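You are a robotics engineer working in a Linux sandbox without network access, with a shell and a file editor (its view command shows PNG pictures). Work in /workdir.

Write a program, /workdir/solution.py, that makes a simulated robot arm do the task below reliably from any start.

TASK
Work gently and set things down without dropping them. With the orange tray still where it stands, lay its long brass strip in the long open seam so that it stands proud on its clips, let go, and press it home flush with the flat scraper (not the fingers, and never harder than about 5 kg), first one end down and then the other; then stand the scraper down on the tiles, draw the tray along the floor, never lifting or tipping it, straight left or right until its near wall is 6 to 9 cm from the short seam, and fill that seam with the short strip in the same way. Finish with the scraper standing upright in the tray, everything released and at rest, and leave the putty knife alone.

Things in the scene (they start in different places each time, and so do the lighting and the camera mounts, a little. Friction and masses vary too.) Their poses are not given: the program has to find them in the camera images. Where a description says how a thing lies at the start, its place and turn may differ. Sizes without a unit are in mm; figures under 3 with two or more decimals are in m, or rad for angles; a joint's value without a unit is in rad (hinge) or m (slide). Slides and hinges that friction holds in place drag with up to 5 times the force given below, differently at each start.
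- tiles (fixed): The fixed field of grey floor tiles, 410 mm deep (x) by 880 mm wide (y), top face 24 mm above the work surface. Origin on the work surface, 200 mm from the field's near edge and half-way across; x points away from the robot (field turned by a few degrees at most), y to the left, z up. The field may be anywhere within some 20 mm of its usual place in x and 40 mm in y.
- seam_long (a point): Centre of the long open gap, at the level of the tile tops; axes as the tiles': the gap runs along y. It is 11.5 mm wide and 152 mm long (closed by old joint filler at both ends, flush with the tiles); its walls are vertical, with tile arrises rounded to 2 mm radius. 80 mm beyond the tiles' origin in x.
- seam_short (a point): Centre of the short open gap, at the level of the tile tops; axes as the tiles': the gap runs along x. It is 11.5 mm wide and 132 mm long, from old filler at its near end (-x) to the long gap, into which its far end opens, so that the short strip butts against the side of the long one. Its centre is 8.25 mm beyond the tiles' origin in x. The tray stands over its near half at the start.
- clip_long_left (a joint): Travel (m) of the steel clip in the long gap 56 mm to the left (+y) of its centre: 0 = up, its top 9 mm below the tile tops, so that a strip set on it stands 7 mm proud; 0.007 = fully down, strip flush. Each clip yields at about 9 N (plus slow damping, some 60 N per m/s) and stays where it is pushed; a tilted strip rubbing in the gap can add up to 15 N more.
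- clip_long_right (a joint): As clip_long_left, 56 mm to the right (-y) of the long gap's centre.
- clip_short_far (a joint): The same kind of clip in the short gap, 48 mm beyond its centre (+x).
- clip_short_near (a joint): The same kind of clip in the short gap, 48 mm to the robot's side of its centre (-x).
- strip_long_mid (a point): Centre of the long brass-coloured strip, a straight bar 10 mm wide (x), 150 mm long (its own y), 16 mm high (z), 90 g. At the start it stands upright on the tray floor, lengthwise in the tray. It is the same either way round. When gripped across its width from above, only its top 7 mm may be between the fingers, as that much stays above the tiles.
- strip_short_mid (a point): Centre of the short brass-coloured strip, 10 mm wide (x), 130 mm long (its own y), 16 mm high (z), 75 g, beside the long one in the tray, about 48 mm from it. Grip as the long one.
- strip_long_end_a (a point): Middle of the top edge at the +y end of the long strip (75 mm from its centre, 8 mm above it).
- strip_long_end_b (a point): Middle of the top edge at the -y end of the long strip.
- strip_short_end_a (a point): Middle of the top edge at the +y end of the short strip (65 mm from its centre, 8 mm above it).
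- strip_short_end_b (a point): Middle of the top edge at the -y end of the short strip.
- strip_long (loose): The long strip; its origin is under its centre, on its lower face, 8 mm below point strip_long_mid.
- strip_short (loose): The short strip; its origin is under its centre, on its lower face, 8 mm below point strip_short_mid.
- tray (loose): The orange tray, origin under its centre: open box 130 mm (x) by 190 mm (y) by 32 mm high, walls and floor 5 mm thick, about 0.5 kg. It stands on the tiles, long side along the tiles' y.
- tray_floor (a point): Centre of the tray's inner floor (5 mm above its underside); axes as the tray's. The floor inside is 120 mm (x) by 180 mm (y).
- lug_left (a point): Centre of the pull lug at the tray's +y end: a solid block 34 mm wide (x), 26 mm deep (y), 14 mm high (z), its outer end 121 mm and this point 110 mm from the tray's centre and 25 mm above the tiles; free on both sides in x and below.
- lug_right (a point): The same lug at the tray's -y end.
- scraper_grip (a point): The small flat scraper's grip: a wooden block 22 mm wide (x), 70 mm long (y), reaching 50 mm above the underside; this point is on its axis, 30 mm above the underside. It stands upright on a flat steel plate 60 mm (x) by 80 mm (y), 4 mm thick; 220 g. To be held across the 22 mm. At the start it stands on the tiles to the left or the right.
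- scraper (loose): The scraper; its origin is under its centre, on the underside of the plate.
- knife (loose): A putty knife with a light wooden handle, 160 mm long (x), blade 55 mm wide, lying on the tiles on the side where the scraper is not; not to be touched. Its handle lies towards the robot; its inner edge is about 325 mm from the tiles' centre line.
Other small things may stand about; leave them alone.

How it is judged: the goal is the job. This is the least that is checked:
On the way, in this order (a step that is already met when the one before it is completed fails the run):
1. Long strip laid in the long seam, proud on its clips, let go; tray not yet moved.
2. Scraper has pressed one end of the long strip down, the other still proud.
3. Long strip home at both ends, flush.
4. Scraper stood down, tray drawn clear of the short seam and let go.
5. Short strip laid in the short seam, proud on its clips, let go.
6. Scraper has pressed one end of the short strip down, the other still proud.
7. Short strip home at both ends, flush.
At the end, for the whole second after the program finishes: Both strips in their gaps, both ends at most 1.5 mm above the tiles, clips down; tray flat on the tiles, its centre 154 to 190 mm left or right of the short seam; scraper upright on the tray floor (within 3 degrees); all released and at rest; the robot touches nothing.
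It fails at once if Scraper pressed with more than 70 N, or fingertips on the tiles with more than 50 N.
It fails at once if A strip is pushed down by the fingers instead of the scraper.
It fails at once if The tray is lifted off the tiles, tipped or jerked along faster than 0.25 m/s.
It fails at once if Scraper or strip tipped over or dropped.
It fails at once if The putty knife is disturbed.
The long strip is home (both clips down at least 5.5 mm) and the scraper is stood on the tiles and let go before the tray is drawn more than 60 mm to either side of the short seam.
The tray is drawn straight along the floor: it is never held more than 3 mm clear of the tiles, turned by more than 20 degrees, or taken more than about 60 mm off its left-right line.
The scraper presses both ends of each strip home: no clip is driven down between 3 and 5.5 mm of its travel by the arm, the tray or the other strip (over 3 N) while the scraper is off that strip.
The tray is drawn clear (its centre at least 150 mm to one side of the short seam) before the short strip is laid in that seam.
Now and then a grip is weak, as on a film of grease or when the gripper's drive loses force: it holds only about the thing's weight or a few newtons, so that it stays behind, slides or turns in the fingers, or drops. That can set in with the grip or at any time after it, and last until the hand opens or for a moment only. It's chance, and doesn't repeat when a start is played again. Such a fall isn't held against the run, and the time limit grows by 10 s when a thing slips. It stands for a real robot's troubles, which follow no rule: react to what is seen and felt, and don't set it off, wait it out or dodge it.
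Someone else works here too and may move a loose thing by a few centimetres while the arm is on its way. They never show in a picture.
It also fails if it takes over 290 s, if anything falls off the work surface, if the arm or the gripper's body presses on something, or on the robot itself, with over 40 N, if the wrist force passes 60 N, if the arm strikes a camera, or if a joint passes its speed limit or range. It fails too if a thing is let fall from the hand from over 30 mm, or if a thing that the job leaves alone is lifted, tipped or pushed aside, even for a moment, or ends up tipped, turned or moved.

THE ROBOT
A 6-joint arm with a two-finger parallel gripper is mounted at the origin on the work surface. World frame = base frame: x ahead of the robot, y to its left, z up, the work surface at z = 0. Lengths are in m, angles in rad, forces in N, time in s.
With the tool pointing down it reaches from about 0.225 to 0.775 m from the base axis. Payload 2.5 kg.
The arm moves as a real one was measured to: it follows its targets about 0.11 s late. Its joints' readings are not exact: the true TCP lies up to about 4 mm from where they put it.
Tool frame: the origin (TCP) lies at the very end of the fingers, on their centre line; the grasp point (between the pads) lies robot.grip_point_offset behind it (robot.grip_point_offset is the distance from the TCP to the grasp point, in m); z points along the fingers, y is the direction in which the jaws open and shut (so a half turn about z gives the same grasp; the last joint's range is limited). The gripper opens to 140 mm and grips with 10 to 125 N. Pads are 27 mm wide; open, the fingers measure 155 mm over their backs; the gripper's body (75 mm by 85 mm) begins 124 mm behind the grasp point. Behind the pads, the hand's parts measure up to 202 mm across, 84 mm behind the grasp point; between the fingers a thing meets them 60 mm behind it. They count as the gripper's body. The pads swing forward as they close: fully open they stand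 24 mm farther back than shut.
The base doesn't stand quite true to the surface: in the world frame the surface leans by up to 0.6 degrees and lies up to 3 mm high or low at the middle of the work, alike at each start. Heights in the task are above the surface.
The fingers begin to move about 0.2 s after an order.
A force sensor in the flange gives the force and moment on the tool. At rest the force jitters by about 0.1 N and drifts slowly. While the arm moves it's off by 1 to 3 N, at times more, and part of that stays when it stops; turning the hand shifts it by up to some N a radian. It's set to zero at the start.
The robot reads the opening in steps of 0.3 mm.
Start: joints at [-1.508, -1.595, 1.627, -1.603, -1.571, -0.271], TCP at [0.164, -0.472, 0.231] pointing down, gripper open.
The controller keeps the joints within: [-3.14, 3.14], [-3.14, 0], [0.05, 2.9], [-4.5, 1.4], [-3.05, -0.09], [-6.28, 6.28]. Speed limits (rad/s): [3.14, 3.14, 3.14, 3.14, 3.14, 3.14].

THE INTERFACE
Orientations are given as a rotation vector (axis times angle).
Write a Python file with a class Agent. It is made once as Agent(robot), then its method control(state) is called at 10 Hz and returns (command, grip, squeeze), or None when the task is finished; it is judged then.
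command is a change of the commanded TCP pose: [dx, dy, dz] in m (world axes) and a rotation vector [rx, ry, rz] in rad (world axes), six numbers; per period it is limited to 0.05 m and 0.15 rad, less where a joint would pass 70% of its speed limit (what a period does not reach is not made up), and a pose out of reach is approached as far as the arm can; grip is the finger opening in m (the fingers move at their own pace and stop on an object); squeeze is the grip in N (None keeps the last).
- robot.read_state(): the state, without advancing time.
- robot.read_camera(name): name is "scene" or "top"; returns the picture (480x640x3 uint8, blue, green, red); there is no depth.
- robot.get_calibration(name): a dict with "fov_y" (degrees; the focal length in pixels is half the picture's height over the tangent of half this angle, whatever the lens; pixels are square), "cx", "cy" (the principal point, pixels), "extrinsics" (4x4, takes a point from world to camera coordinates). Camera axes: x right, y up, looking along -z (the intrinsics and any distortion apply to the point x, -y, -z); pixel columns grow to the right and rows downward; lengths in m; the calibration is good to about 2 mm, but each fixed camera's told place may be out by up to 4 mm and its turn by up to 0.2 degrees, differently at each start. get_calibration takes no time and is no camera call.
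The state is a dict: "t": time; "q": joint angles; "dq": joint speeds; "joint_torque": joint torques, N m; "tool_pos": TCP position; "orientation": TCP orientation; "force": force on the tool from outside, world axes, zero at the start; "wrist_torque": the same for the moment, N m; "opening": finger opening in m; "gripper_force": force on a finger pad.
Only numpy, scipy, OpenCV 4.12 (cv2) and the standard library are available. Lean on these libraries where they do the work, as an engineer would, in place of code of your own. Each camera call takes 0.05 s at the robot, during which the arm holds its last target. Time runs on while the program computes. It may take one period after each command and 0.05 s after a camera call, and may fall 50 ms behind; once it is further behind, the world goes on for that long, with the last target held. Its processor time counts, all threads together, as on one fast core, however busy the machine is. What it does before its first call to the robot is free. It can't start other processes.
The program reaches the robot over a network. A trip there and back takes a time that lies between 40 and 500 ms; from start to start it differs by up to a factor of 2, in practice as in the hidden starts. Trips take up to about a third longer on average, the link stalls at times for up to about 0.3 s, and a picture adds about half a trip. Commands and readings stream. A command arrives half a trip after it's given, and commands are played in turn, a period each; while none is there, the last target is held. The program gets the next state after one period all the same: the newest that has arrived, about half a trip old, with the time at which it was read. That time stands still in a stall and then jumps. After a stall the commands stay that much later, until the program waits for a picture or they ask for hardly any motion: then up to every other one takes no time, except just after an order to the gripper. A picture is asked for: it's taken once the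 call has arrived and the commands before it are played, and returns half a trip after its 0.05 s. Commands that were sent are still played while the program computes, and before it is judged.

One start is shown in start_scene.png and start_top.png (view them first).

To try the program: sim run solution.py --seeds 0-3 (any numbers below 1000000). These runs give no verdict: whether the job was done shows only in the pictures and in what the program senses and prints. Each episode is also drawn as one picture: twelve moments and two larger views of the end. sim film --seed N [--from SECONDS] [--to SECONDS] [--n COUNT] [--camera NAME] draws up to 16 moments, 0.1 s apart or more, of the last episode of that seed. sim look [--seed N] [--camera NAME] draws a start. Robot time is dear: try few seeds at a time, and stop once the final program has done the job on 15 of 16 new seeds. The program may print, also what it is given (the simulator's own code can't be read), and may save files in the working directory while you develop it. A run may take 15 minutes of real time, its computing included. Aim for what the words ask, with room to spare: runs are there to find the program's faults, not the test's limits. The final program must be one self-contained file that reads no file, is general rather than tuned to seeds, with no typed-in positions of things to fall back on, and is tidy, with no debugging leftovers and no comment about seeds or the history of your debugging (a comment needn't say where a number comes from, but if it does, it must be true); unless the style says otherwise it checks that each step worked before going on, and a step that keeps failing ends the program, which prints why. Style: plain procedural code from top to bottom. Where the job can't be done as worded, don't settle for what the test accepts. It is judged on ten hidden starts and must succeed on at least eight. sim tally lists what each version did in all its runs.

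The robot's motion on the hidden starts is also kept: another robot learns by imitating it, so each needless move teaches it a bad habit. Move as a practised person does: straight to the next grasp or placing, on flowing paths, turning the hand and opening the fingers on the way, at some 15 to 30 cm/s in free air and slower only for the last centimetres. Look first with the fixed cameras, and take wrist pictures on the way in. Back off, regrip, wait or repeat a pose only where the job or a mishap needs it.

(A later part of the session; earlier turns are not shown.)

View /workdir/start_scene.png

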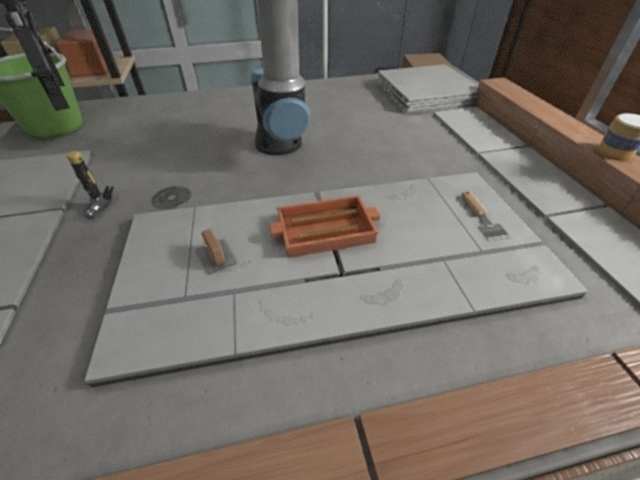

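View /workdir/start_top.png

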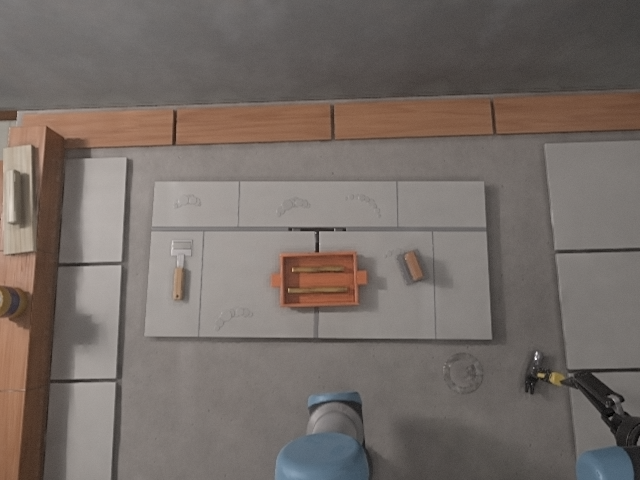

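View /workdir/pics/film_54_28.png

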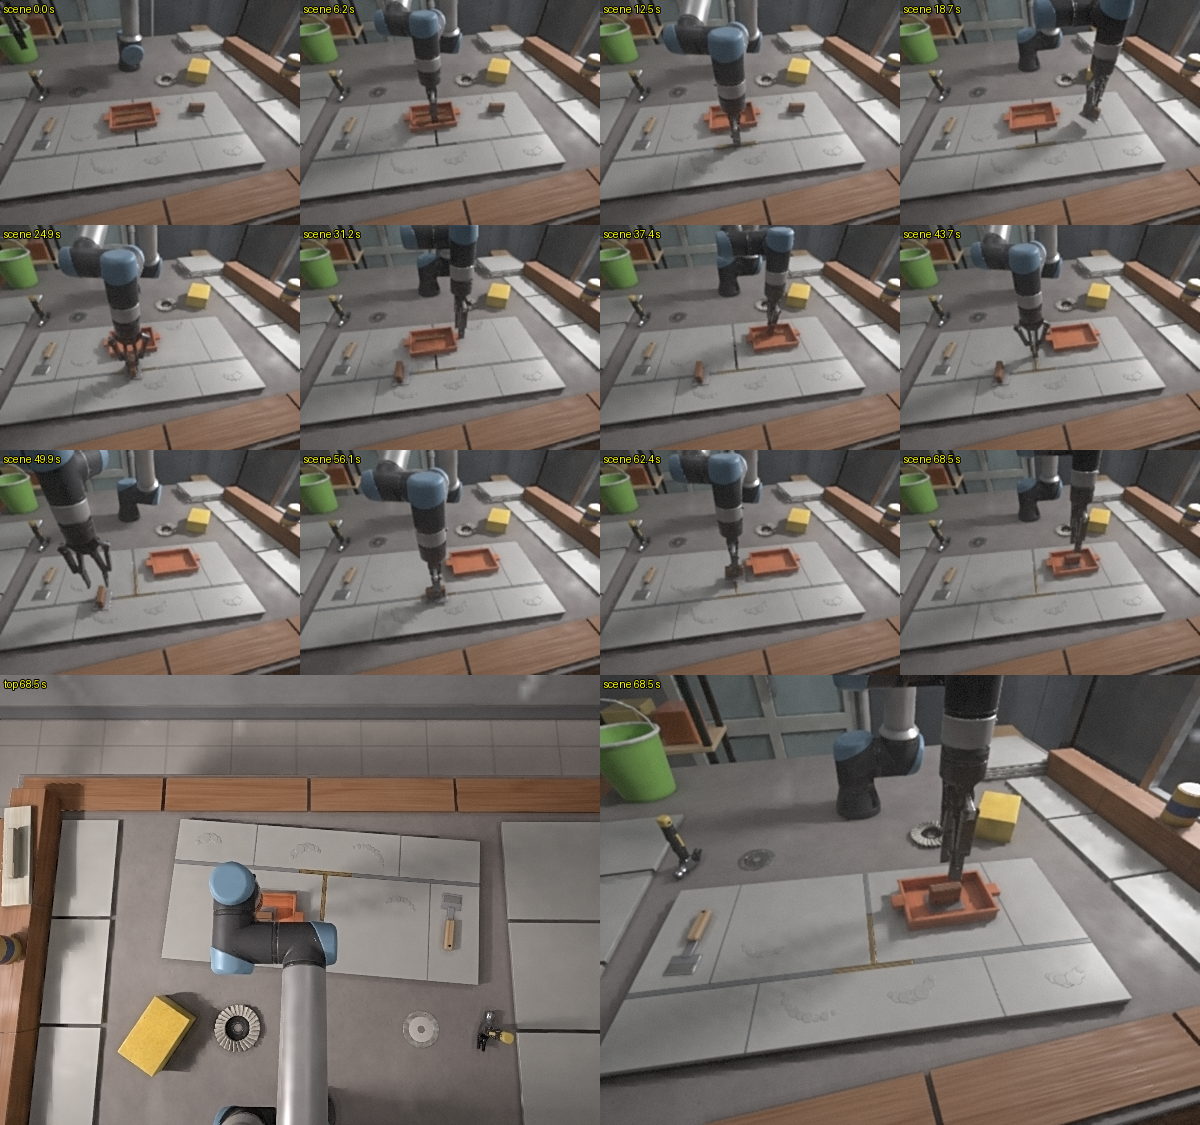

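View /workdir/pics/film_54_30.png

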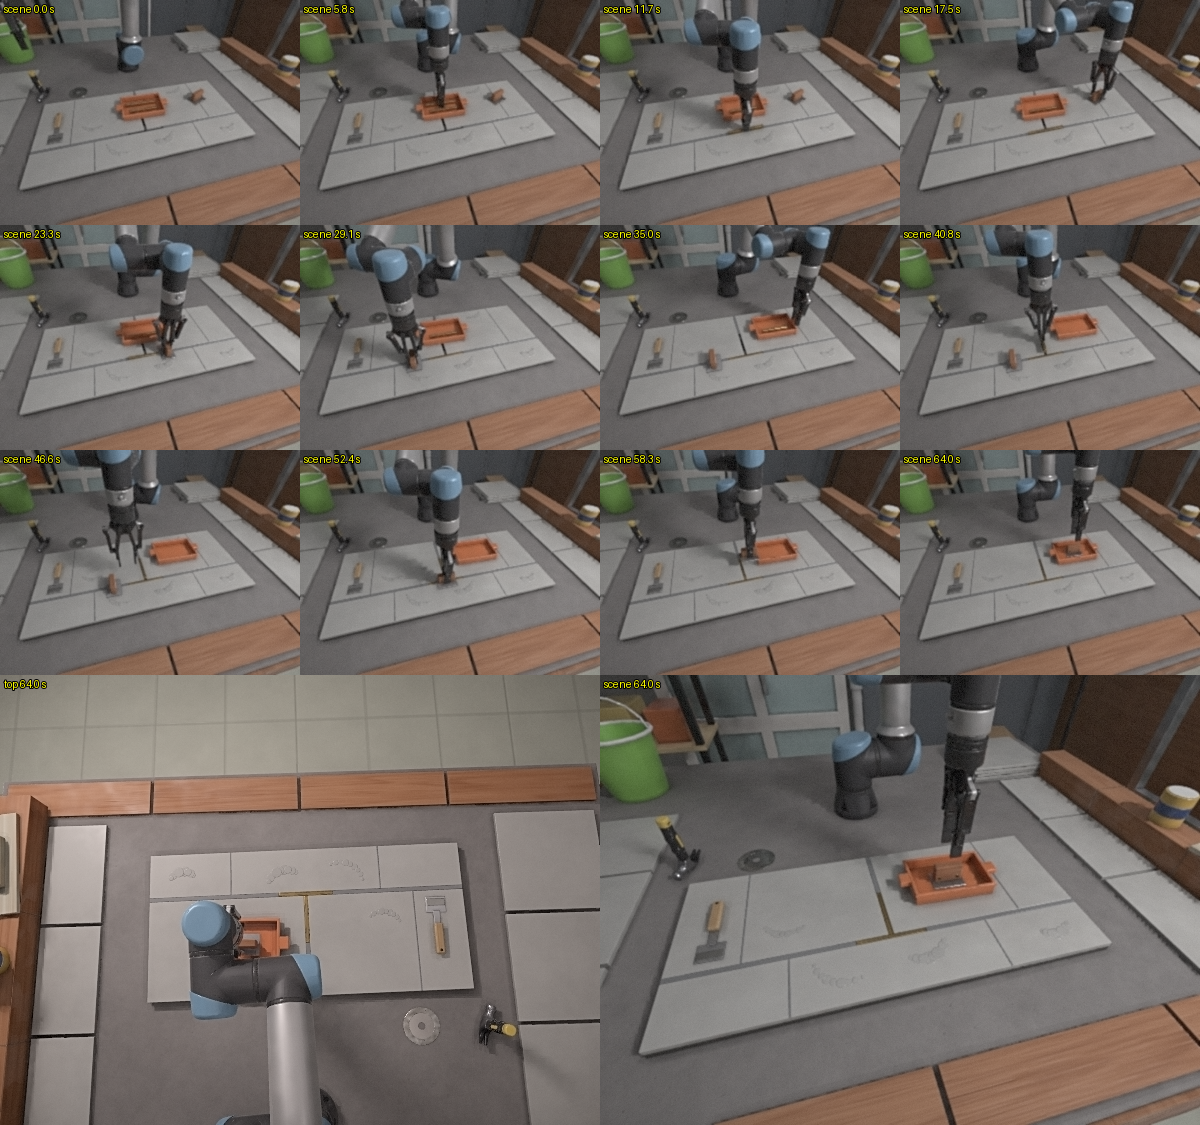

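```bash
cd /workdir && md5sum solution.py && sim run solution.py --seeds 100-107 2>&1 | tail -80
```

```text
fe5bbfe8495c1978cf4d26a7a5e4d858  solution.py
seed 100: ran (71.73 s, 1.69 s of it while the program computed)
  peaks (forces smoothed over 0.04 s; joint_speed as a share of its limit): {'wrist_N': 25.99, 'joint_speed': 0.39}
  printed:
    Done.
seed 101: ran (71.02 s, 1.8 s of it while the program computed)
  peaks (forces smoothed over 0.04 s; joint_speed as a share of its limit): {'wrist_N': 26.01, 'joint_speed': 0.53}
  printed:
    20 s: the scraper slipped out of the fingers.
    Done.
seed 102: ran (63.58 s, 1.72 s of it while the program computed)
  peaks (forces smoothed over 0.04 s; joint_speed as a share of its limit): {'wrist_N': 24.66, 'joint_speed': 0.52}
  printed:
    Done.
seed 103: ran (61.75 s, 1.75 s of it while the program computed)
  peaks (forces smoothed over 0.04 s; joint_speed as a share of its limit): {'wrist_N': 26.33, 'joint_speed': 0.52}
  printed:
    Done.
seed 104: ran (66.93 s, 1.75 s of it while the program computed)
  peaks (forces smoothed over 0.04 s; joint_speed as a share of its limit): {'wrist_N': 25.18, 'joint_speed': 0.57}
  printed:
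    Done.
seed 105: ran (68.78 s, 1.76 s of it while the program computed)
  peaks (forces smoothed over 0.04 s; joint_speed as a share of its limit): {'wrist_N': 25.22, 'joint_speed': 0.37}
  printed:
    Done.
seed 106: ran (78.31 s, 1.94 s of it while the program computed)
  peaks (forces smoothed over 0.04 s; joint_speed as a share of its limit): {'wrist_N': 25.39, 'joint_speed': 0.59}
  printed:
    45 s: the short strip slipped out of the fingers.
    Done.
seed 107: ran (2.38 s, 0.58 s of it while the program computed)
  peaks (forces smoothed over 0.04 s; joint_speed as a share of its limit): {'wrist_N': 0.03, 'joint_speed': 0.0}
  printed:
    Stopped: the scraper is not to be seen.
seed 100 drawn, picture: /workdir/pics/film_62_100.png
seed 101 drawn, picture: /workdir/pics/film_62_101.png
seed 102 drawn, picture: /workdir/pics/film_62_102.png
seed 103 drawn, picture: /workdir/pics/film_62_103.png
seed 104 drawn, picture: /workdir/pics/film_62_104.png
seed 105 drawn, picture: /workdir/pics/film_62_105.png
seed 106 drawn, picture: /workdir/pics/film_62_106.png
8 run
```

```bash
cd /workdir && cat dev_tail.py; cat t10.py; cat offl.py; ls; sim look --seed 107 --camera top; sim look --seed 107 --camera scene
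```

```text

# ---- development only
import pickle, sys, traceback
np.set_printoptions(suppress=True, linewidth=200, precision=2)
LOG = []; PICS = []; EAGER = False
_tick = tick
def stack():
    f = sys._getframe(2); n = []
    while f and f.f_code.co_name not in ('job', 'control'):
        n.append(f.f_code.co_name); f = f.f_back
    return '/'.join(n[::-1])
def tick(w):
    LOG.append(dict(w.state, cmd=w.pos.copy(), yaw=w.yaw, meas=measured(w), tag=stack(), grip=w.opening, held=w.held, offset=w.offset.copy()))
    yield from _tick(w)
_mv = make_view
def make_view(w, name, picture):
    PICS.append(dict(name=name, pic=picture, tag=stack(), i=len(LOG), w={k: (v.copy() if hasattr(v, 'copy') else v) for k, v in vars(w).items() if k not in ('robot', 'sent_turn', 'view')}))
    if hasattr(w, 'field'): pickle.dump(dict(log=LOG, pics=PICS), open('/workdir/runs/%d_%d.pkl' % (w.field[0, 3] * 1000, w.field[1, 3] * 1000), 'wb')) if EAGER else 0
    return _mv(w, name, picture)
def spy(name, scale=1000):
    f = globals()[name]
    def g(w, *a, **k):
        r = f(w, *a, **k); print('%.1f' % w.state['t'], name, [x for x in a if isinstance(x, str)], np.array(r if r is not None else np.nan) * scale); return r
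    globals()[name] = g
def gspy(name):
    f = globals()[name]
    def g(w, *a, **k):
        n = len(LOG); r = yield from f(w, *a, **k)
        fz = [l['force'][2] for l in LOG[n:]] or [0]
        print('%.1f' % w.state['t'], name, np.array(r if r is not None else np.nan) * 1000, 'at', measured(w) * 1000, 'F %.1f' % (max(fz) - fz[0]), 'n', len(fz)); return r
    globals()[name] = g
for n in SPY: spy(n)
for n in GSPY: gspy(n)
_up = update_pose
def update_pose(w, name, seen, tol):
    o = w.pose[name].copy(); _up(w, name, seen, tol)
    if (w.pose[name] != o).any(): print('%.1f' % w.state['t'], 'MOVED', name, o * 1000, '->', seen * 1000)
_mi = Mishap.__init__
def mi(s, *a): _mi(s, *a); print('   MISHAP', '%.1f' % LOG[-1]['t'] if LOG else 0, a)
if PROBE:
    _release = release
    def release(w, opening):
        if w.held in LENGTH and w.pos[2] < 0.006:
            p0 = w.pos.copy(); c = p0 + (0, 0, 0.0015); res = []
            for d in ((1, 0, 0), (-1, 0, 0), (0, 1, 0), (0, -1, 0)):
                d = np.array(d); yield from glide(w, [c]); yield from settle(w, 0.0001); yield from tick(w)
                t0 = w.state['wrist_torque'].copy(); dw = w.field[:3, :3] @ d; S = []
                for i in range(25):
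                    w.pos = w.pos + d * 0.00015; yield from tick(w)
                    f = abs(np.cross(w.state['wrist_torque'] - t0, (0, 0, 1)) @ dw) / 0.26
                    S.append(((measured(w) - c) @ d * 1000, f))
                    if f > 1.2: break
                res.append(S[-1][0])
            yield from glide(w, [c]); yield from glide(w, [p0]); yield from settle(w, 0.0004)
            mid = c[:2] * 1000 + ((res[0] - res[1]) / 2, (res[2] - res[3]) / 2); LOG[-1]['probe'] = (w.held, mid, res)
            print('PROBE', np.array(res), 'true miss at hover', np.array(SEAM[w.held][:2]) * 1000 - mid)
        yield from _release(w, opening)
_pe = press_end
def press_end(w):
    n = len(LOG); yield from _pe(w); L = LOG[n:]; f = np.array([l['force'][2] for l in L]); z = np.array([l['meas'][2] for l in L]) * 1e3
    i = np.argmax(f > np.median(f[:5]) + 3); print('%.1f press met %.1f end %.1f travel %.1f plateau %.0f' % (w.state['t'], z[i], z[-1], z[i] - z[-1], np.median(f[i:]) - np.median(f[:5])))
EMU = globals().get('EMU')
if EMU:
    _sv = survey; DONE = set()
    def survey(w):
        _sv(w)
        if EMU == 1:
            w.pose['long'] = w.pose['long'] + (0.022, 0.02, 0.1); w.pose['scraper'] = w.pose['scraper'] + (0.03, -0.025, 0.5)
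    _t2 = tick
    def tick(w):
        tag = stack(); m = measured(w)
        def once(k, c):
            if c and k not in DONE: DONE.add(k); print('   inject', k); return True
        if EMU == 1 and once('tray belief', 'go_over_lug' in tag): set_pose(w, 'tray', w.pose['tray'] + (0.02, -0.025, 0.05))
        hit = EMU == 1 and once('lug', w.held == 'tray' and abs(m[1]) > 0.2)
        hit = hit or EMU == 2 and (once('drop long', w.held == 'long' and 'feel_in' in tag and m[2] < 0.013) or once('drop short', w.held == 'short' and 'insert' in tag and m[2] < 0.0255)
                                   or once('drop scraper', w.held == 'scraper' and 'press_strip' in tag and abs(m[1]) < 0.03 and m[2] > 0.015 and w.laid == ['long']))
        if hit:
            name = w.held; w.opening = 0.045
            for i in range(5): yield from _tick(w)
            note_place(w); w.held = None; raise Mishap('injected loss of ' + name)
        yield from _t2(w)
_Agent = Agent
class Agent(_Agent):
    def control(s, state):
        try: r = _Agent.control(s, state)
        except Exception: traceback.print_exc(file=sys.stdout); r = None
        if r is None:
            k = '%d_%d' % (s.world.field[0, 3] * 1000, s.world.field[1, 3] * 1000)
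            pickle.dump(dict(log=LOG, pics=PICS), open('/workdir/runs/%s.pkl' % k, 'wb')); print('saved', k, 'offset', s.world.offset * 1000)
        return r
from offl import *
import glob
G=[]
def fs(*a):
    G.append(find_scraper(*a));return G[-1]
S.find_scraper=fs
seen=set();df=lambda a,b:np.r_[(a-b)[:2],half_turn(a[2]-b[2])]*1e3
for f in glob.glob('runs/*.pkl')+glob.glob('old4/*.pkl')+glob.glob('old3/*.pkl')+glob.glob('old2/*.pkl'):
    if f.split('/')[1] in seen: continue
    seen.add(f.split('/')[1]);P=pickle.load(open(f,'rb'))['pics']
    w=SimpleNamespace(**P[2]['w']);w.pos=P[0]['w']['pos'];w.state=P[0]['w']['state'];vs=[make_view(w,p['name'],p['pic']) for p in P[:2]]
    G.clear();t=time.time();s=S.find_scraper(w,vs,S.tell_scraper_from_knife(w,vs),(.02,.02));print(f[5:-4],s*1e3,[round(np.linalg.norm((G[i]-G[i+1])[:2])*1e3) for i in range(0,len(G)-2,2)],round(time.time()-t,2),end=' | ')
    for p in P:
        w=SimpleNamespace(**p['w'])
        if p['tag'].endswith(('is_laid/look','lay_strip/look')) and np.linalg.norm(w.pos[:2]-w.pose['scraper'][:2])<.01:
            ref=w.pose['scraper'] if w.laid else s;E.clear();t=time.time()
            try: print(df(find_scraper(w,[make_view(w,'scene',p['pic'])],ref+(.02,.02,0),(.09,.09)),ref),E[-1],round(time.time()-t,2),end=' ')
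            except Mishap: print('FAIL',E)
    print()
import pickle,time,numpy as np
from solution import *
import solution as S
np.set_printoptions(suppress=True,linewidth=220,precision=1)
class R:
    def __init__(s,d): s.d=d
    def read_camera(s,n): return s.d[n][0]
    def get_calibration(s,n): return s.d[n+'_cal']
    def read_state(s): return dict(tool_pos=np.array([.164,-.472,.231]),orientation=np.array([2.5596,-1.8215,0]),opening=.14)
fb=S.fit_box;E=[]
def fit_box(*a,**k):
    r=fb(*a,**k);E.append(round(float(r[1]),2));return r
S.fit_box=fit_box
if __name__=='__main__':
  for k in range(12):
    w=Agent(R(pickle.load(open('data/s%02d.pkl'%k,'rb')))).world;t=time.time();E.clear();survey(w)
    print(k,round(time.time()-t,2),w.pose['tray']*1e3,w.pose['long']*1e3,w.pose['short']*1e3,w.pose['scraper']*1e3,E)
    E.clear();v=[look(w)];t=time.time();df=lambda a,b:np.r_[(a-b)[:2],half_turn(a[2]-b[2])]*1e3
    print('    scene-only',df(find_tray(w,v,w.pose['tray']+[.02,.02,0],(.06,.06)),w.pose['tray']),*[df(find_strip(w,v,n,w.pose[n]+[.02,.01,0],(.07,.07),np.radians(np.arange(-24,25,4))),w.pose[n]) for n in LENGTH],df(find_scraper(w,v,w.pose['scraper']+[.02,.02,0],(.07,.07)),w.pose['scraper']),round(time.time()-t,2),E)
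data
dev.py
dev_tail.py
e1.py
e1_body.py
lg.py
mk.sh
offl.py
old
old2
old3
old4
old5
pics
probe.py
runs
solution.py
start_scene.png
start_top.png
t1.py
t10.py
t11.py
t12.py
t2.py
t3.py
t4.py
t5.py
t6.py
t7.py
t8.py
t9.py
v1.py
v2.py
v3.py
vt.py
picture: /workdir/pics/look_2.png
picture: /workdir/pics/look_3.png
```

View /workdir/pics/look_2.png

View /workdir/pics/look_3.png

```bash
cd /workdir && ls data; cat probe.py
```

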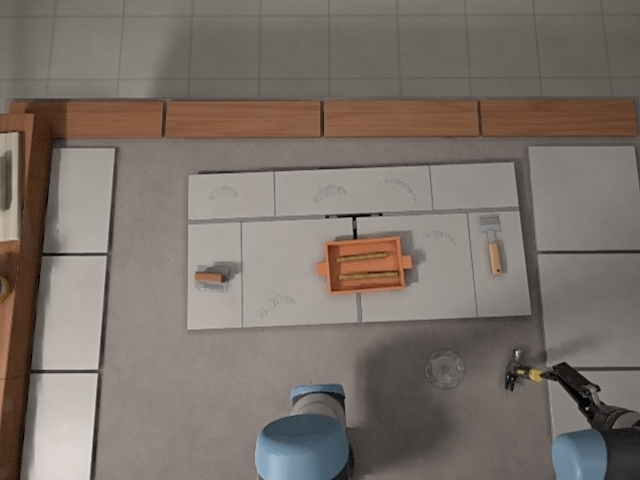

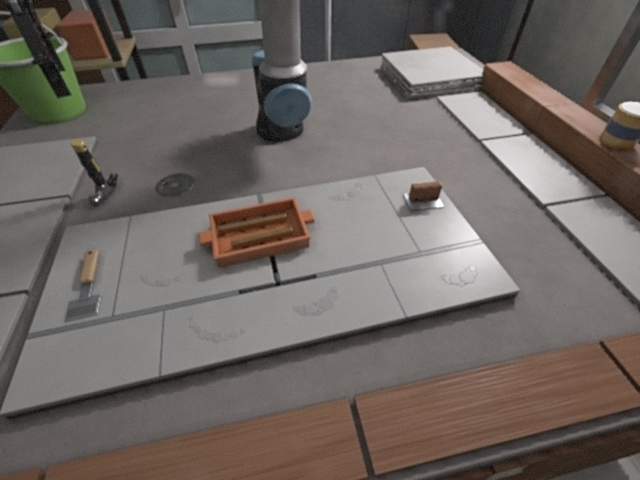

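```text
e1_513.pkl
e1_551.pkl
s00.pkl
s01.pkl
s02.pkl
s03.pkl
s04.pkl
s05.pkl
s06.pkl
s07.pkl
s08.pkl
s09.pkl
s10.pkl
s11.pkl
import numpy as np, cv2, pickle, os, time
class Agent:
    def __init__(s, robot):
        s.r=robot; s.n=0
        print([a for a in dir(robot) if not a.startswith('_')], robot.grip_point_offset)
        st=robot.read_state(); pass
        d={}
        for c in ('top','scene'):
            d[c+'_cal']=robot.get_calibration(c)
            d[c]=[]
            for i in range(4):
                d[c].append(robot.read_camera(c))
        k=len(os.listdir('/workdir/data'))
        pickle.dump(d,open('/workdir/data/s%02d.pkl'%k,'wb'))
        print('saved',k)
    def control(s,state):
        print(state['t'])
        s.n+=1
        if s.n>2: return None
        return np.zeros(6),0.14,None
```

```bash
cd /workdir && mkdir -p data2 && cat > probe2.py <<'E'
import numpy as np, pickle
class Agent:
    def __init__(s, robot):
        d={}
        for c in ('top','scene'):
            d[c+'_cal']=robot.get_calibration(c); d[c]=[robot.read_camera(c)]
        k='%d'%(abs(d['top_cal']['extrinsics'].sum()+d['scene_cal']['extrinsics'].sum())*1e7%1e6)
        pickle.dump(d,open('/workdir/data2/%s.pkl'%k,'wb')); print('saved',k)
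    def control(s,state): return None
E
sim run probe2.py --seeds 107 2>&1 | grep -E "saved|ran"; ls data2
cat > t13.py <<'E'
from offl import *
import sys,glob
fs0=S.find_scraper
def fs(w,v,a,r):
    E.clear()
    try: p=fs0(w,v,a,r)
    except Mishap: print('   ',[x.name for x in v],'FAIL',E); raise
    print('   ',[x.name for x in v],p*1e3,E); return p
S.find_scraper=fs
for f in sys.argv[1:]:
    w=Agent(R(pickle.load(open(f,'rb')))).world
    try: survey(w)
    except Exception as e: print(repr(e))
E
python3 t13.py data2/*.pkl
```

```text
seed 107: ran (1.79 s)
    saved 609122
609122.pkl
    ['top'] [  -57.3  -342.6 -1541.2] [0.22, 0.12, 0.18, 0.21]
    ['scene'] [  -13.1  -331.1 -1516. ] [0.21, 0.43, 0.16, 0.23]
    ['top'] [ -73.1  373.1 -127.6] [0.14, 0.12, 0.13, 0.13]
    ['scene'] [-86.3 385.8  10.6] [0.35, 0.32, 0.54, 0.35]
GiveUp('the scraper is not to be seen')
```

```bash
cd /workdir && cat > t14.py <<'E'
from offl import *
import sys
d=pickle.load(open(sys.argv[1],'rb'));w=Agent(R(d)).world
try: survey(w)
except Exception as e: print(repr(e))
print(w.field[:3,3]*1e3, Rotation.from_matrix(w.field[:3,:3]).as_rotvec()*1e3)
for n in w.cams:
    err=w.cams[n]['extrinsics']@np.linalg.inv(w.field)@np.linalg.inv(d[n+'_cal']['extrinsics']);print(n,err[:3,3]*1e3,Rotation.from_matrix(err[:3,:3]).as_rotvec()*1e3)
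vs=[make_view(w,n,d[n][0]) for n in ('top','scene')]
p1=np.array([-.0731,.3731,-.1276]);p2=np.array([-.0863,.3858,.0106])
out=[]
for v in vs:
    K=7;c=project(v.cam,[p1[0],p1[1],.02]).astype(int);o=c-45
    for src in (d[v.name][0],cv2.cvtColor(np.clip((v.red-v.blue)*400+40,0,255).astype(np.uint8),cv2.COLOR_GRAY2BGR)):
        im=cv2.resize(src[o[1]:o[1]+90,o[0]:o[0]+90],None,fx=K,fy=K,interpolation=cv2.INTER_CUBIC)
        for p,col in((p1,(0,255,0)),(p2,(0,0,255))):
            q=(project(v.cam,placed(GRIP_BOX,p))-o+.5)*K
            for f in BOX_FACES: cv2.polylines(im,[q[f].astype(np.int32)],True,col,1)
        q=(project(v.cam,box(.41,.88,0,0)[:4]+(.005,0,0))-o+.5)*K;cv2.polylines(im,[q.astype(np.int32)],True,(255,0,0),1)
        out.append(im)
cv2.imwrite('/tmp/a.png',np.vstack([np.hstack(out[:2]),np.hstack(out[2:])]))
E
python3 t14.py data2/609122.pkl
```

View /tmp/a.png

```text
GiveUp('the scraper is not to be seen')
[541.2 -89.7  22.3] [ 6.2 -5.5 37.5]
top [ 1.2 -1.1  0.6] [ 0.3 -0.8 -0.2]
scene [ 1.5 -1.4 -0.2] [ 0.3 -0.4  0.1]
```

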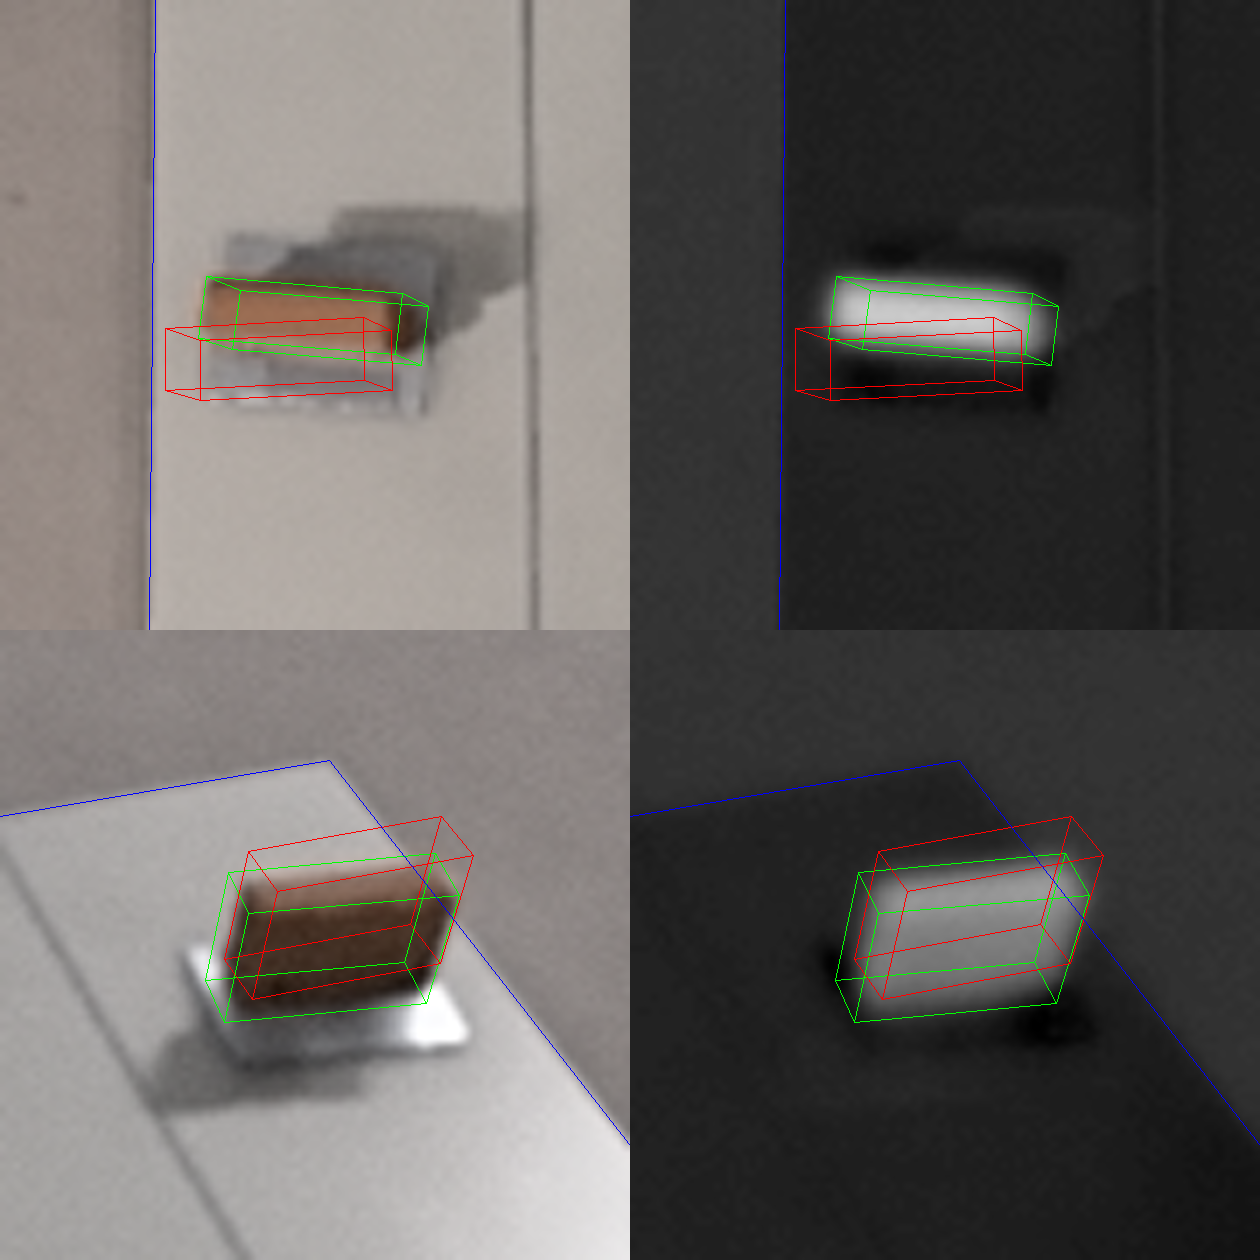

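```bash
cd /workdir && sim run probe2.py --seeds 200-239 2>&1 | grep -E "saved" | wc -l
cat > t15.py <<'E'
from offl import *
import sys,glob
df=lambda a,b:np.r_[(a-b)[:2],half_turn(a[2]-b[2])]*1e3
rng=np.random.default_rng(0)
A=[]
for f in sorted(glob.glob('data2/*.pkl')+glob.glob('data/s*.pkl')):
    d=pickle.load(open(f,'rb'));w=Agent(R(d)).world
    try: survey(w)
    except Exception as e: print(f,repr(e)); continue
    v=[make_view(w,'scene',d['scene'][0])];vt=[make_view(w,'top',d['top'][0])]
    def worst(fn,ref):
        r=[]
        for i in range(3):
            try: r.append(df(fn(ref+np.r_[rng.uniform(-.025,.025,2),0]),ref))
            except Mishap: r.append(np.full(3,999.))
        return max(r,key=lambda x:np.hypot(*x[:2]))
    row=[worst(lambda a:find_tray(w,v,a,(.06,.06)),w.pose['tray'])]+[worst(lambda a:find_strip(w,v,n,a,(.08,.08),a[2]+np.radians(np.arange(-24,25,4))),w.pose[n]) for n in LENGTH]
    E.clear();row+=[worst(lambda a:find_scraper(w,v,a,(.09,.09)),w.pose['scraper'])];e=E[-1]
    s=-np.sign(w.pose['scraper'][1])
    try: a=find_scraper(w,vt,(0,s*.28),(.19,.15));k=np.linalg.norm((a-find_scraper(w,v,a,(.06,.06)))[:2])*1e3
    except Mishap: k=999
    print(f[-10:-4],w.pose['tray']*1e3,w.pose['scraper']*1e3,*row,e,round(k));A.append(row)
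print(abs(np.array(A)).max(0));print(np.array(A).std(0))
E
python3 t15.py
```

```text
40
ta/s00 [-54.4  16.5  21.4] [   57.9  -243.9 -1047. ] [-2.1 -0.6 -2.3] [-0.2  0.8  2.3] [-0.2 -0.2 -4.2] [1.7 1.1 6.1] 0.18 44
ta/s01 [-60.7  -3.4  -8.7] [   60.5   337.5 -1298.5] [0.1 0.3 4.9] [ 0.2 -0.  -2.5] [0.2 0.1 1.8] [  0.3   1.6 -34.5] 0.3 48
ta/s02 [-57.5  -5.  -27.6] [   39.2   347.6 -1651.9] [-2.3  0.2  0.5] [-0.  -0.7 -1.4] [ 48.9  -0.4 -16.4] [  2.   -0.3 -46. ] 0.21 50
ta/s03 [-57.5   9.1 -37.3] [   1.6 -265.2 -391.7] [-1.7 -0.   0.8] [-0.1 -0.9 -1.8] [-0.2 -0.3 -1. ] [  1.7   0.4 -30.4] 0.32 48
ta/s04 [-63.4  -2.9 -29.4] [   71.6   259.  -1532.9] [-1.8  0.5  2.1] [-0.  -1.1  8.4] [-0.1 -0.7  5.8] [  1.4  -0.4 -61.5] 0.27 43
ta/s05 [-60.4  14.9  27.1] [ -85.4 -265.8  -56.7] [-1.6  0.6  4.9] [ 0.  -0.5 -0.3] [ 0.2 -0.6  2.6] [  2.4   0.6 -29.3] 0.25 48
ta/s06 [-51.9   4.7 -14.3] [ -82.1 -263.5 -704.6] [-1.9 -0.1 -3.9] [ 0.1 -1.1  0.8] [ 0.2 -0.1  1.5] [  2.3   0.5 -30.1] 0.26 48
ta/s07 [-64.4  -5.2 -40.3] [  -36.7  -282.4 -1492. ] [0.2 0.  0.4] [ 0.1 -0.7 -4. ] [ 0.1  0.3 -5.5] [ 3.   0.8 23.1] 0.27 52
ta/s08 [-53.8  -4.9  -9.3] [-123.9 -384.   -43.7] [-2.   0.6  1. ] [-0.  -1.   4.5] [-0.4 -0.5 -4.5] [ -0.6  -0.1 -45.3] 0.35 51
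ta/s09 [-58.9 -15.2  25.9] [ -69.2 -272.   469.3] [-2.   0.3 -1. ] [-0.2 -0.5 -3.3] [ 0.1 -0.7 -5.6] [-1.2 -0.7 -5.8] 0.24 48
ta/s10 [-56.   16.   30.9] [-91.8 252.  549.9] [-0.5 -0.6 -2.3] [ 0.1 -1.2 -4.1] [-0.  -0.7 -0.7] [ 3.1 -0.8 40.5] 0.27 46
ta/s11 [-63.1  16.9 -31.6] [-129.5  279.1 -595.9] [-0.8  0.1  0.3] [ 0.1 -1.4 -1.3] [ 0.5 -1.3  6.2] [ 0.   0.7 -5.1] 0.24 49
133480 [-58.7 -17.5   7.6] [  -44.1   334.4 -1638.1] [-0.8  0.6 -0.4] [0.1 0.  3.6] [ 0.2 -0.9  0.6] [  1.7  -0.5 -43.1] 0.27 46
137481 [-61.3  19.5   2.3] [ -37.8  259.6 -380.9] [-1.3  0.2 -0.3] [-0.1 -2.   0.5] [-0. -2.  4.] [ 2.  -0.7 11.2] 0.19 48
147167 [-60.5  12.8 -37.2] [  10.5 -291.4 -975.3] [-0.2  0.3  1. ] [-0.1  0.5  6. ] [ 0.2 -0.3  2.8] [ 0.1 -0.1 -5. ] 0.24 52
168158 [-52.7  11.9  38.8] [-12.8 276.6 897.1] [-2.   0.9  1.8] [-0.   0.2  3. ] [-0.  -0.4 -0.2] [  1.2  -0.9 -10.5] 0.21 44
171756 [-56.7 -12.4   4.9] [-117.8  236.5  692.5] [-0.4  0.1  3.1] [0.3 0.  1.9] [ 0.2 -0.4  0.6] [ 3.5 -0.4 35.6] 0.28 49
180555 [-60.9   9.9  36.1] [  16.1 -282.8 -731.1] [-1.1  0.2  2.3] [ 0.1 -1.5  3.1] [ 0.3 -0.8 -0.1] [  1.3   0.5 -12.4] 0.3 48
204582 [-53.2 -16.8 -23.6] [ -34.9 -340.6   35.4] [-1.1  0.  -2. ] [-0.2 -0.4  0.2] [0.2 0.2 2.1] [  0.6   0.1 -46.2] 0.29 47
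206582 [-59.8  17.   33.4] [-73.6 310.  556.3] [-0.4  1.1 -1. ] [ 0.2 -0.3  1.7] [-0.1  0.5 -2.6] [ 3.8 -2.6 39.9] 0.27 46
2/2551 [-54.5 -10.6 -39.2] [ -36.7 -324.6 1242.6] [-1.1  0.4 -2. ] [-0.1 -1.5  1.2] [-0.1 -2.2  3.4] [-0.2 -0.4 79.2] 0.35 51
282426 [-57.9  -5.2 -13.3] [-34.1 345.6 -63.2] [-1.3  0.4 -1.5] [-0.   1.4 -0.6] [ 0.2 -0.7 -2.8] [  2.   -0.3 102.8] 0.28 47
283000 [-54.9   6.4 -14.5] [ -69.8  358.3 -129.8] [-1.7  0.2  2.4] [-0.9 -1.3 -3. ] [-0.6 -0.7 -0.7] [ 2.4 -0.8 93.4] 0.27 45
299934 [-53.5 -17.3   0.5] [-48.4 364.2 223.8] [-1.5  0.   0.1] [-0.1  0.2 -1.5] [ 0.2 -1.1 -0.7] [ 1.3 -0.  55.6] 0.3 48
372399 [-53.3 -16.2  29.6] [   31.9  -266.6 -1347.4] [-1.9  0.3  1.6] [-0.2  0.2 -1.2] [45.9  5.6 22.3] [ 2.4  1.2 14.5] 0.25 47
389222 [-56.7  -4.  -28.1] [ -29.2 -293.7 -650.3] [-1.4  0.5 -4. ] [ 0.4  0.1 -0.5] [ 0.4 -0.   3.8] [  2.4   1.2 -26.9] 0.28 50
392581 [-61.1  14.4 -22.8] [  44.4 -258.4 -757.3] [0.1 0.5 0.1] [ 0.2 -0.   0.2] [45.7 -1.3 12.4] [  2.6   0.8 -15.8] 0.28 113
397522 [-57.2  18.7  -6.9] [   80.7   321.8 -1121.8] [ 0.1 -0.4 -0.7] [-0.  -0.7 -0.7] [ 0.1 -0.8  3.9] [  1.9  -0.9 -37. ] 0.28 50
423295 [-63.3 -15.2   6.8] [ -59.  -382.7 1345.9] [ 0.1 -0.1 -5.8] [-0.1  0.6 -1.8] [-0.  -0.   0.5] [-0.9 -0.4 53.5] 0.3 14
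444491 [-60.5  14.3  -1.5] [   74.6  -285.  -1537.4] [-1.4  1.3  1.4] [ 0.  -0.6  0.1] [ 46.6 -12.9 -24.5] [ 3.2  0.9 29.3] 0.25 48
449928 [-63.2   9.4  15.3] [-61.2 261.9 129.8] [ 0.2 -0.2  0.3] [0.2 0.6 0.6] [0.1 0.9 0.1] [  0.9   1.3 110.9] 0.3 52
466255 [-63.4   9.  -13.5] [ -106.1  -262.3 -1562.6] [-1.2  0.5  2.9] [ 0.  -1.2 -0.5] [ 0.  -1.1 -0.9] [ 2.6  0.3 19.4] 0.26 50
485207 [-59.1  12.4 -40.2] [ -54.1  269.7 -284.4] [-1.3  0.3 -0.9] [ 0.5 -1.3 -3.1] [ 0.3 -0.9  2.6] [ 1.1 -0.4 -6.5] 0.24 49
512448 [-53.2  -8.3  32.5] [  14.8 -303.2 -780.2] [-1.3 -1.  -5.4] [ 0.4 -0.2  0.2] [ 0.1 -0.5  0.3] [  2.5   0.7 -12.5] 0.28 51
518296 [-60.1 -14.9 -31.9] [ -120.1   316.2 -1201.2] [-1.6  0.9  0.2] [-0.  -0.6  2.1] [ 0.3 -0.6  5.8] [  -0.4    1.1 -103.5] 0.28 45
534811 [-61.8  11.7 -27. ] [-54.5 263.7 964.5] [-2.2  0.5  1.3] [-0.8 -0.3 -1.9] [-0.1 -2.1 -0.7] [  0.7   0.2 -12.7] 0.2 46
/54159 [-60.1   3.4   2.9] [ 25.8 297.5 824.2] [-0.1 -0.7 -0.7] [-0.1 -0.3  2.6] [ 0.2 -0.2 -0.7] [ 1.5 -0.8  4.9] 0.22 49
609093 [-52.8  -5.9 -11.6] [-95.5 256.2 -56.7] [-1.6  0.2  0.7] [0.2 0.4 1.8] [ 0.1  0.7 -1.4] [ 2.4 -0.2 31.5] 0.26 46
data2/609122.pkl GiveUp('the scraper is not to be seen')
611769 [-61.   -9.1 -13.4] [  28.  -336.1 -251.1] [-1.9 -0.   2.1] [ 0.2 -2.1 -1.5] [-0.1 -1.1  4.1] [  2.2   1.3 -30.7] 0.35 47
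632219 [-57.   16.   20.4] [  30.1 -374.9 -825.3] [-0.4  0.7 -0.9] [ 0.3 -0.2 -2.8] [  1.1  -0.3 -11. ] [  1.1   0.3 -12.5] 0.33 53
642830 [-55.7   4.8  32.4] [-99.  239.3 360.6] [-0.3  0.4 -1.4] [ 0.2  0.3 -0.3] [-0.1 -0.3  6.9] [ 1.3  0.5 81.6] 0.27 46
644944 [-55.7   0.    2.6] [-109.6  362.8 1381.2] [-0.9  0.4  0.1] [ 0.1 -0.2 -1.5] [ 0.2 -0.1  0.7] [  0.8   0.3 -33.8] 0.32 46
744584 [-54.3  -1.8 -20.9] [ -67.4  381.2 1223.6] [-1.7 -0.3  1.4] [999. 999. 999.] [ 0.5 -0.1  7.2] [ -2.9   3.1 -30.3] 0.42 48
758131 [-58.3   1.5 -10.4] [  15.5 -262.2 1466.1] [-0.7 -0.  -3.6] [-0.  -0.5  1.5] [-0.1  0.4  1.9] [ 0.9  0.1 41.1] 0.32 46
765499 [-62.1  -9.9 -31.9] [ -74.9 -325.2 -326.4] [-1.1 -0.2  0.4] [-0.   0.2 -2.3] [  53.4  -12.8 -102.2] [  1.3   0.2 -52.2] 0.3 48
765959 [-59.4   9.4 -27.4] [ 43.4 255.9  94. ] [-0.8  0.7 -4.5] [ 0.4 -1.   3.6] [-0.1 -0.4  1.4] [ 2.7 -1.1 64.2] 0.27 46
817424 [-63.8   1.8  -4.4] [ 61.4 259.4 912.2] [-0.8 -0.1 -3.1] [-0.3 -2.7 -6.5] [ 0.1 -0.2  3.8] [ 0.8 -0.3 -6.4] 0.26 45
822317 [-63.5 -12.6 -17.4] [ -122.9   377.4 -1444.1] [-1.4  0.2 -1.9] [0.2 0.3 2.7] [ 0.2 -0.1 -1.5] [ -3.5   2.9 -69.4] 0.31 47
854034 [-60.4  15.9  15.5] [ -141.4  -334.9 -1250.7] [-1.4  0.6  5.1] [ 0.5 -1.9  1.1] [ 0.2 -1.   0.7] [-1.8 -1.   7.3] 0.22 51
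904259 [-57.8 -16.  -36.5] [  21.5  329.5 -852.2] [-0.5  0.4 -1.2] [-0.  -1.7  0.6] [ 0.  -0.2  1.9] [  1.3   0.1 -33.2] 0.2 46
963317 [-61.5  -2.6  25.3] [   8.7 -273.4  930.8] [-1.4  0.5  1.7] [ 0.3 -0.3  4.9] [ 0.2 -0.8 -0.1] [ 1.9  0.2 71.2] 0.33 50
975562 [-55.   -8.3  34.2] [-119.1  299.2   80.6] [-1.7 -0.2 -0.1] [ 0.4 -0.1  2.8] [ 0.6 -0.6  3.3] [-9.6  7.1 75.7] 0.35 49
[[  2.3   1.3   5.8]
 [999.  999.  999. ]
 [ 53.4  12.9 102.2]
 [  9.6   7.1 110.9]]
[[  0.7   0.4   2.4]
 [137.2 137.3 137.2]
 [ 14.2   2.6  15.5]
 [  2.1   1.3  47.1]]
```

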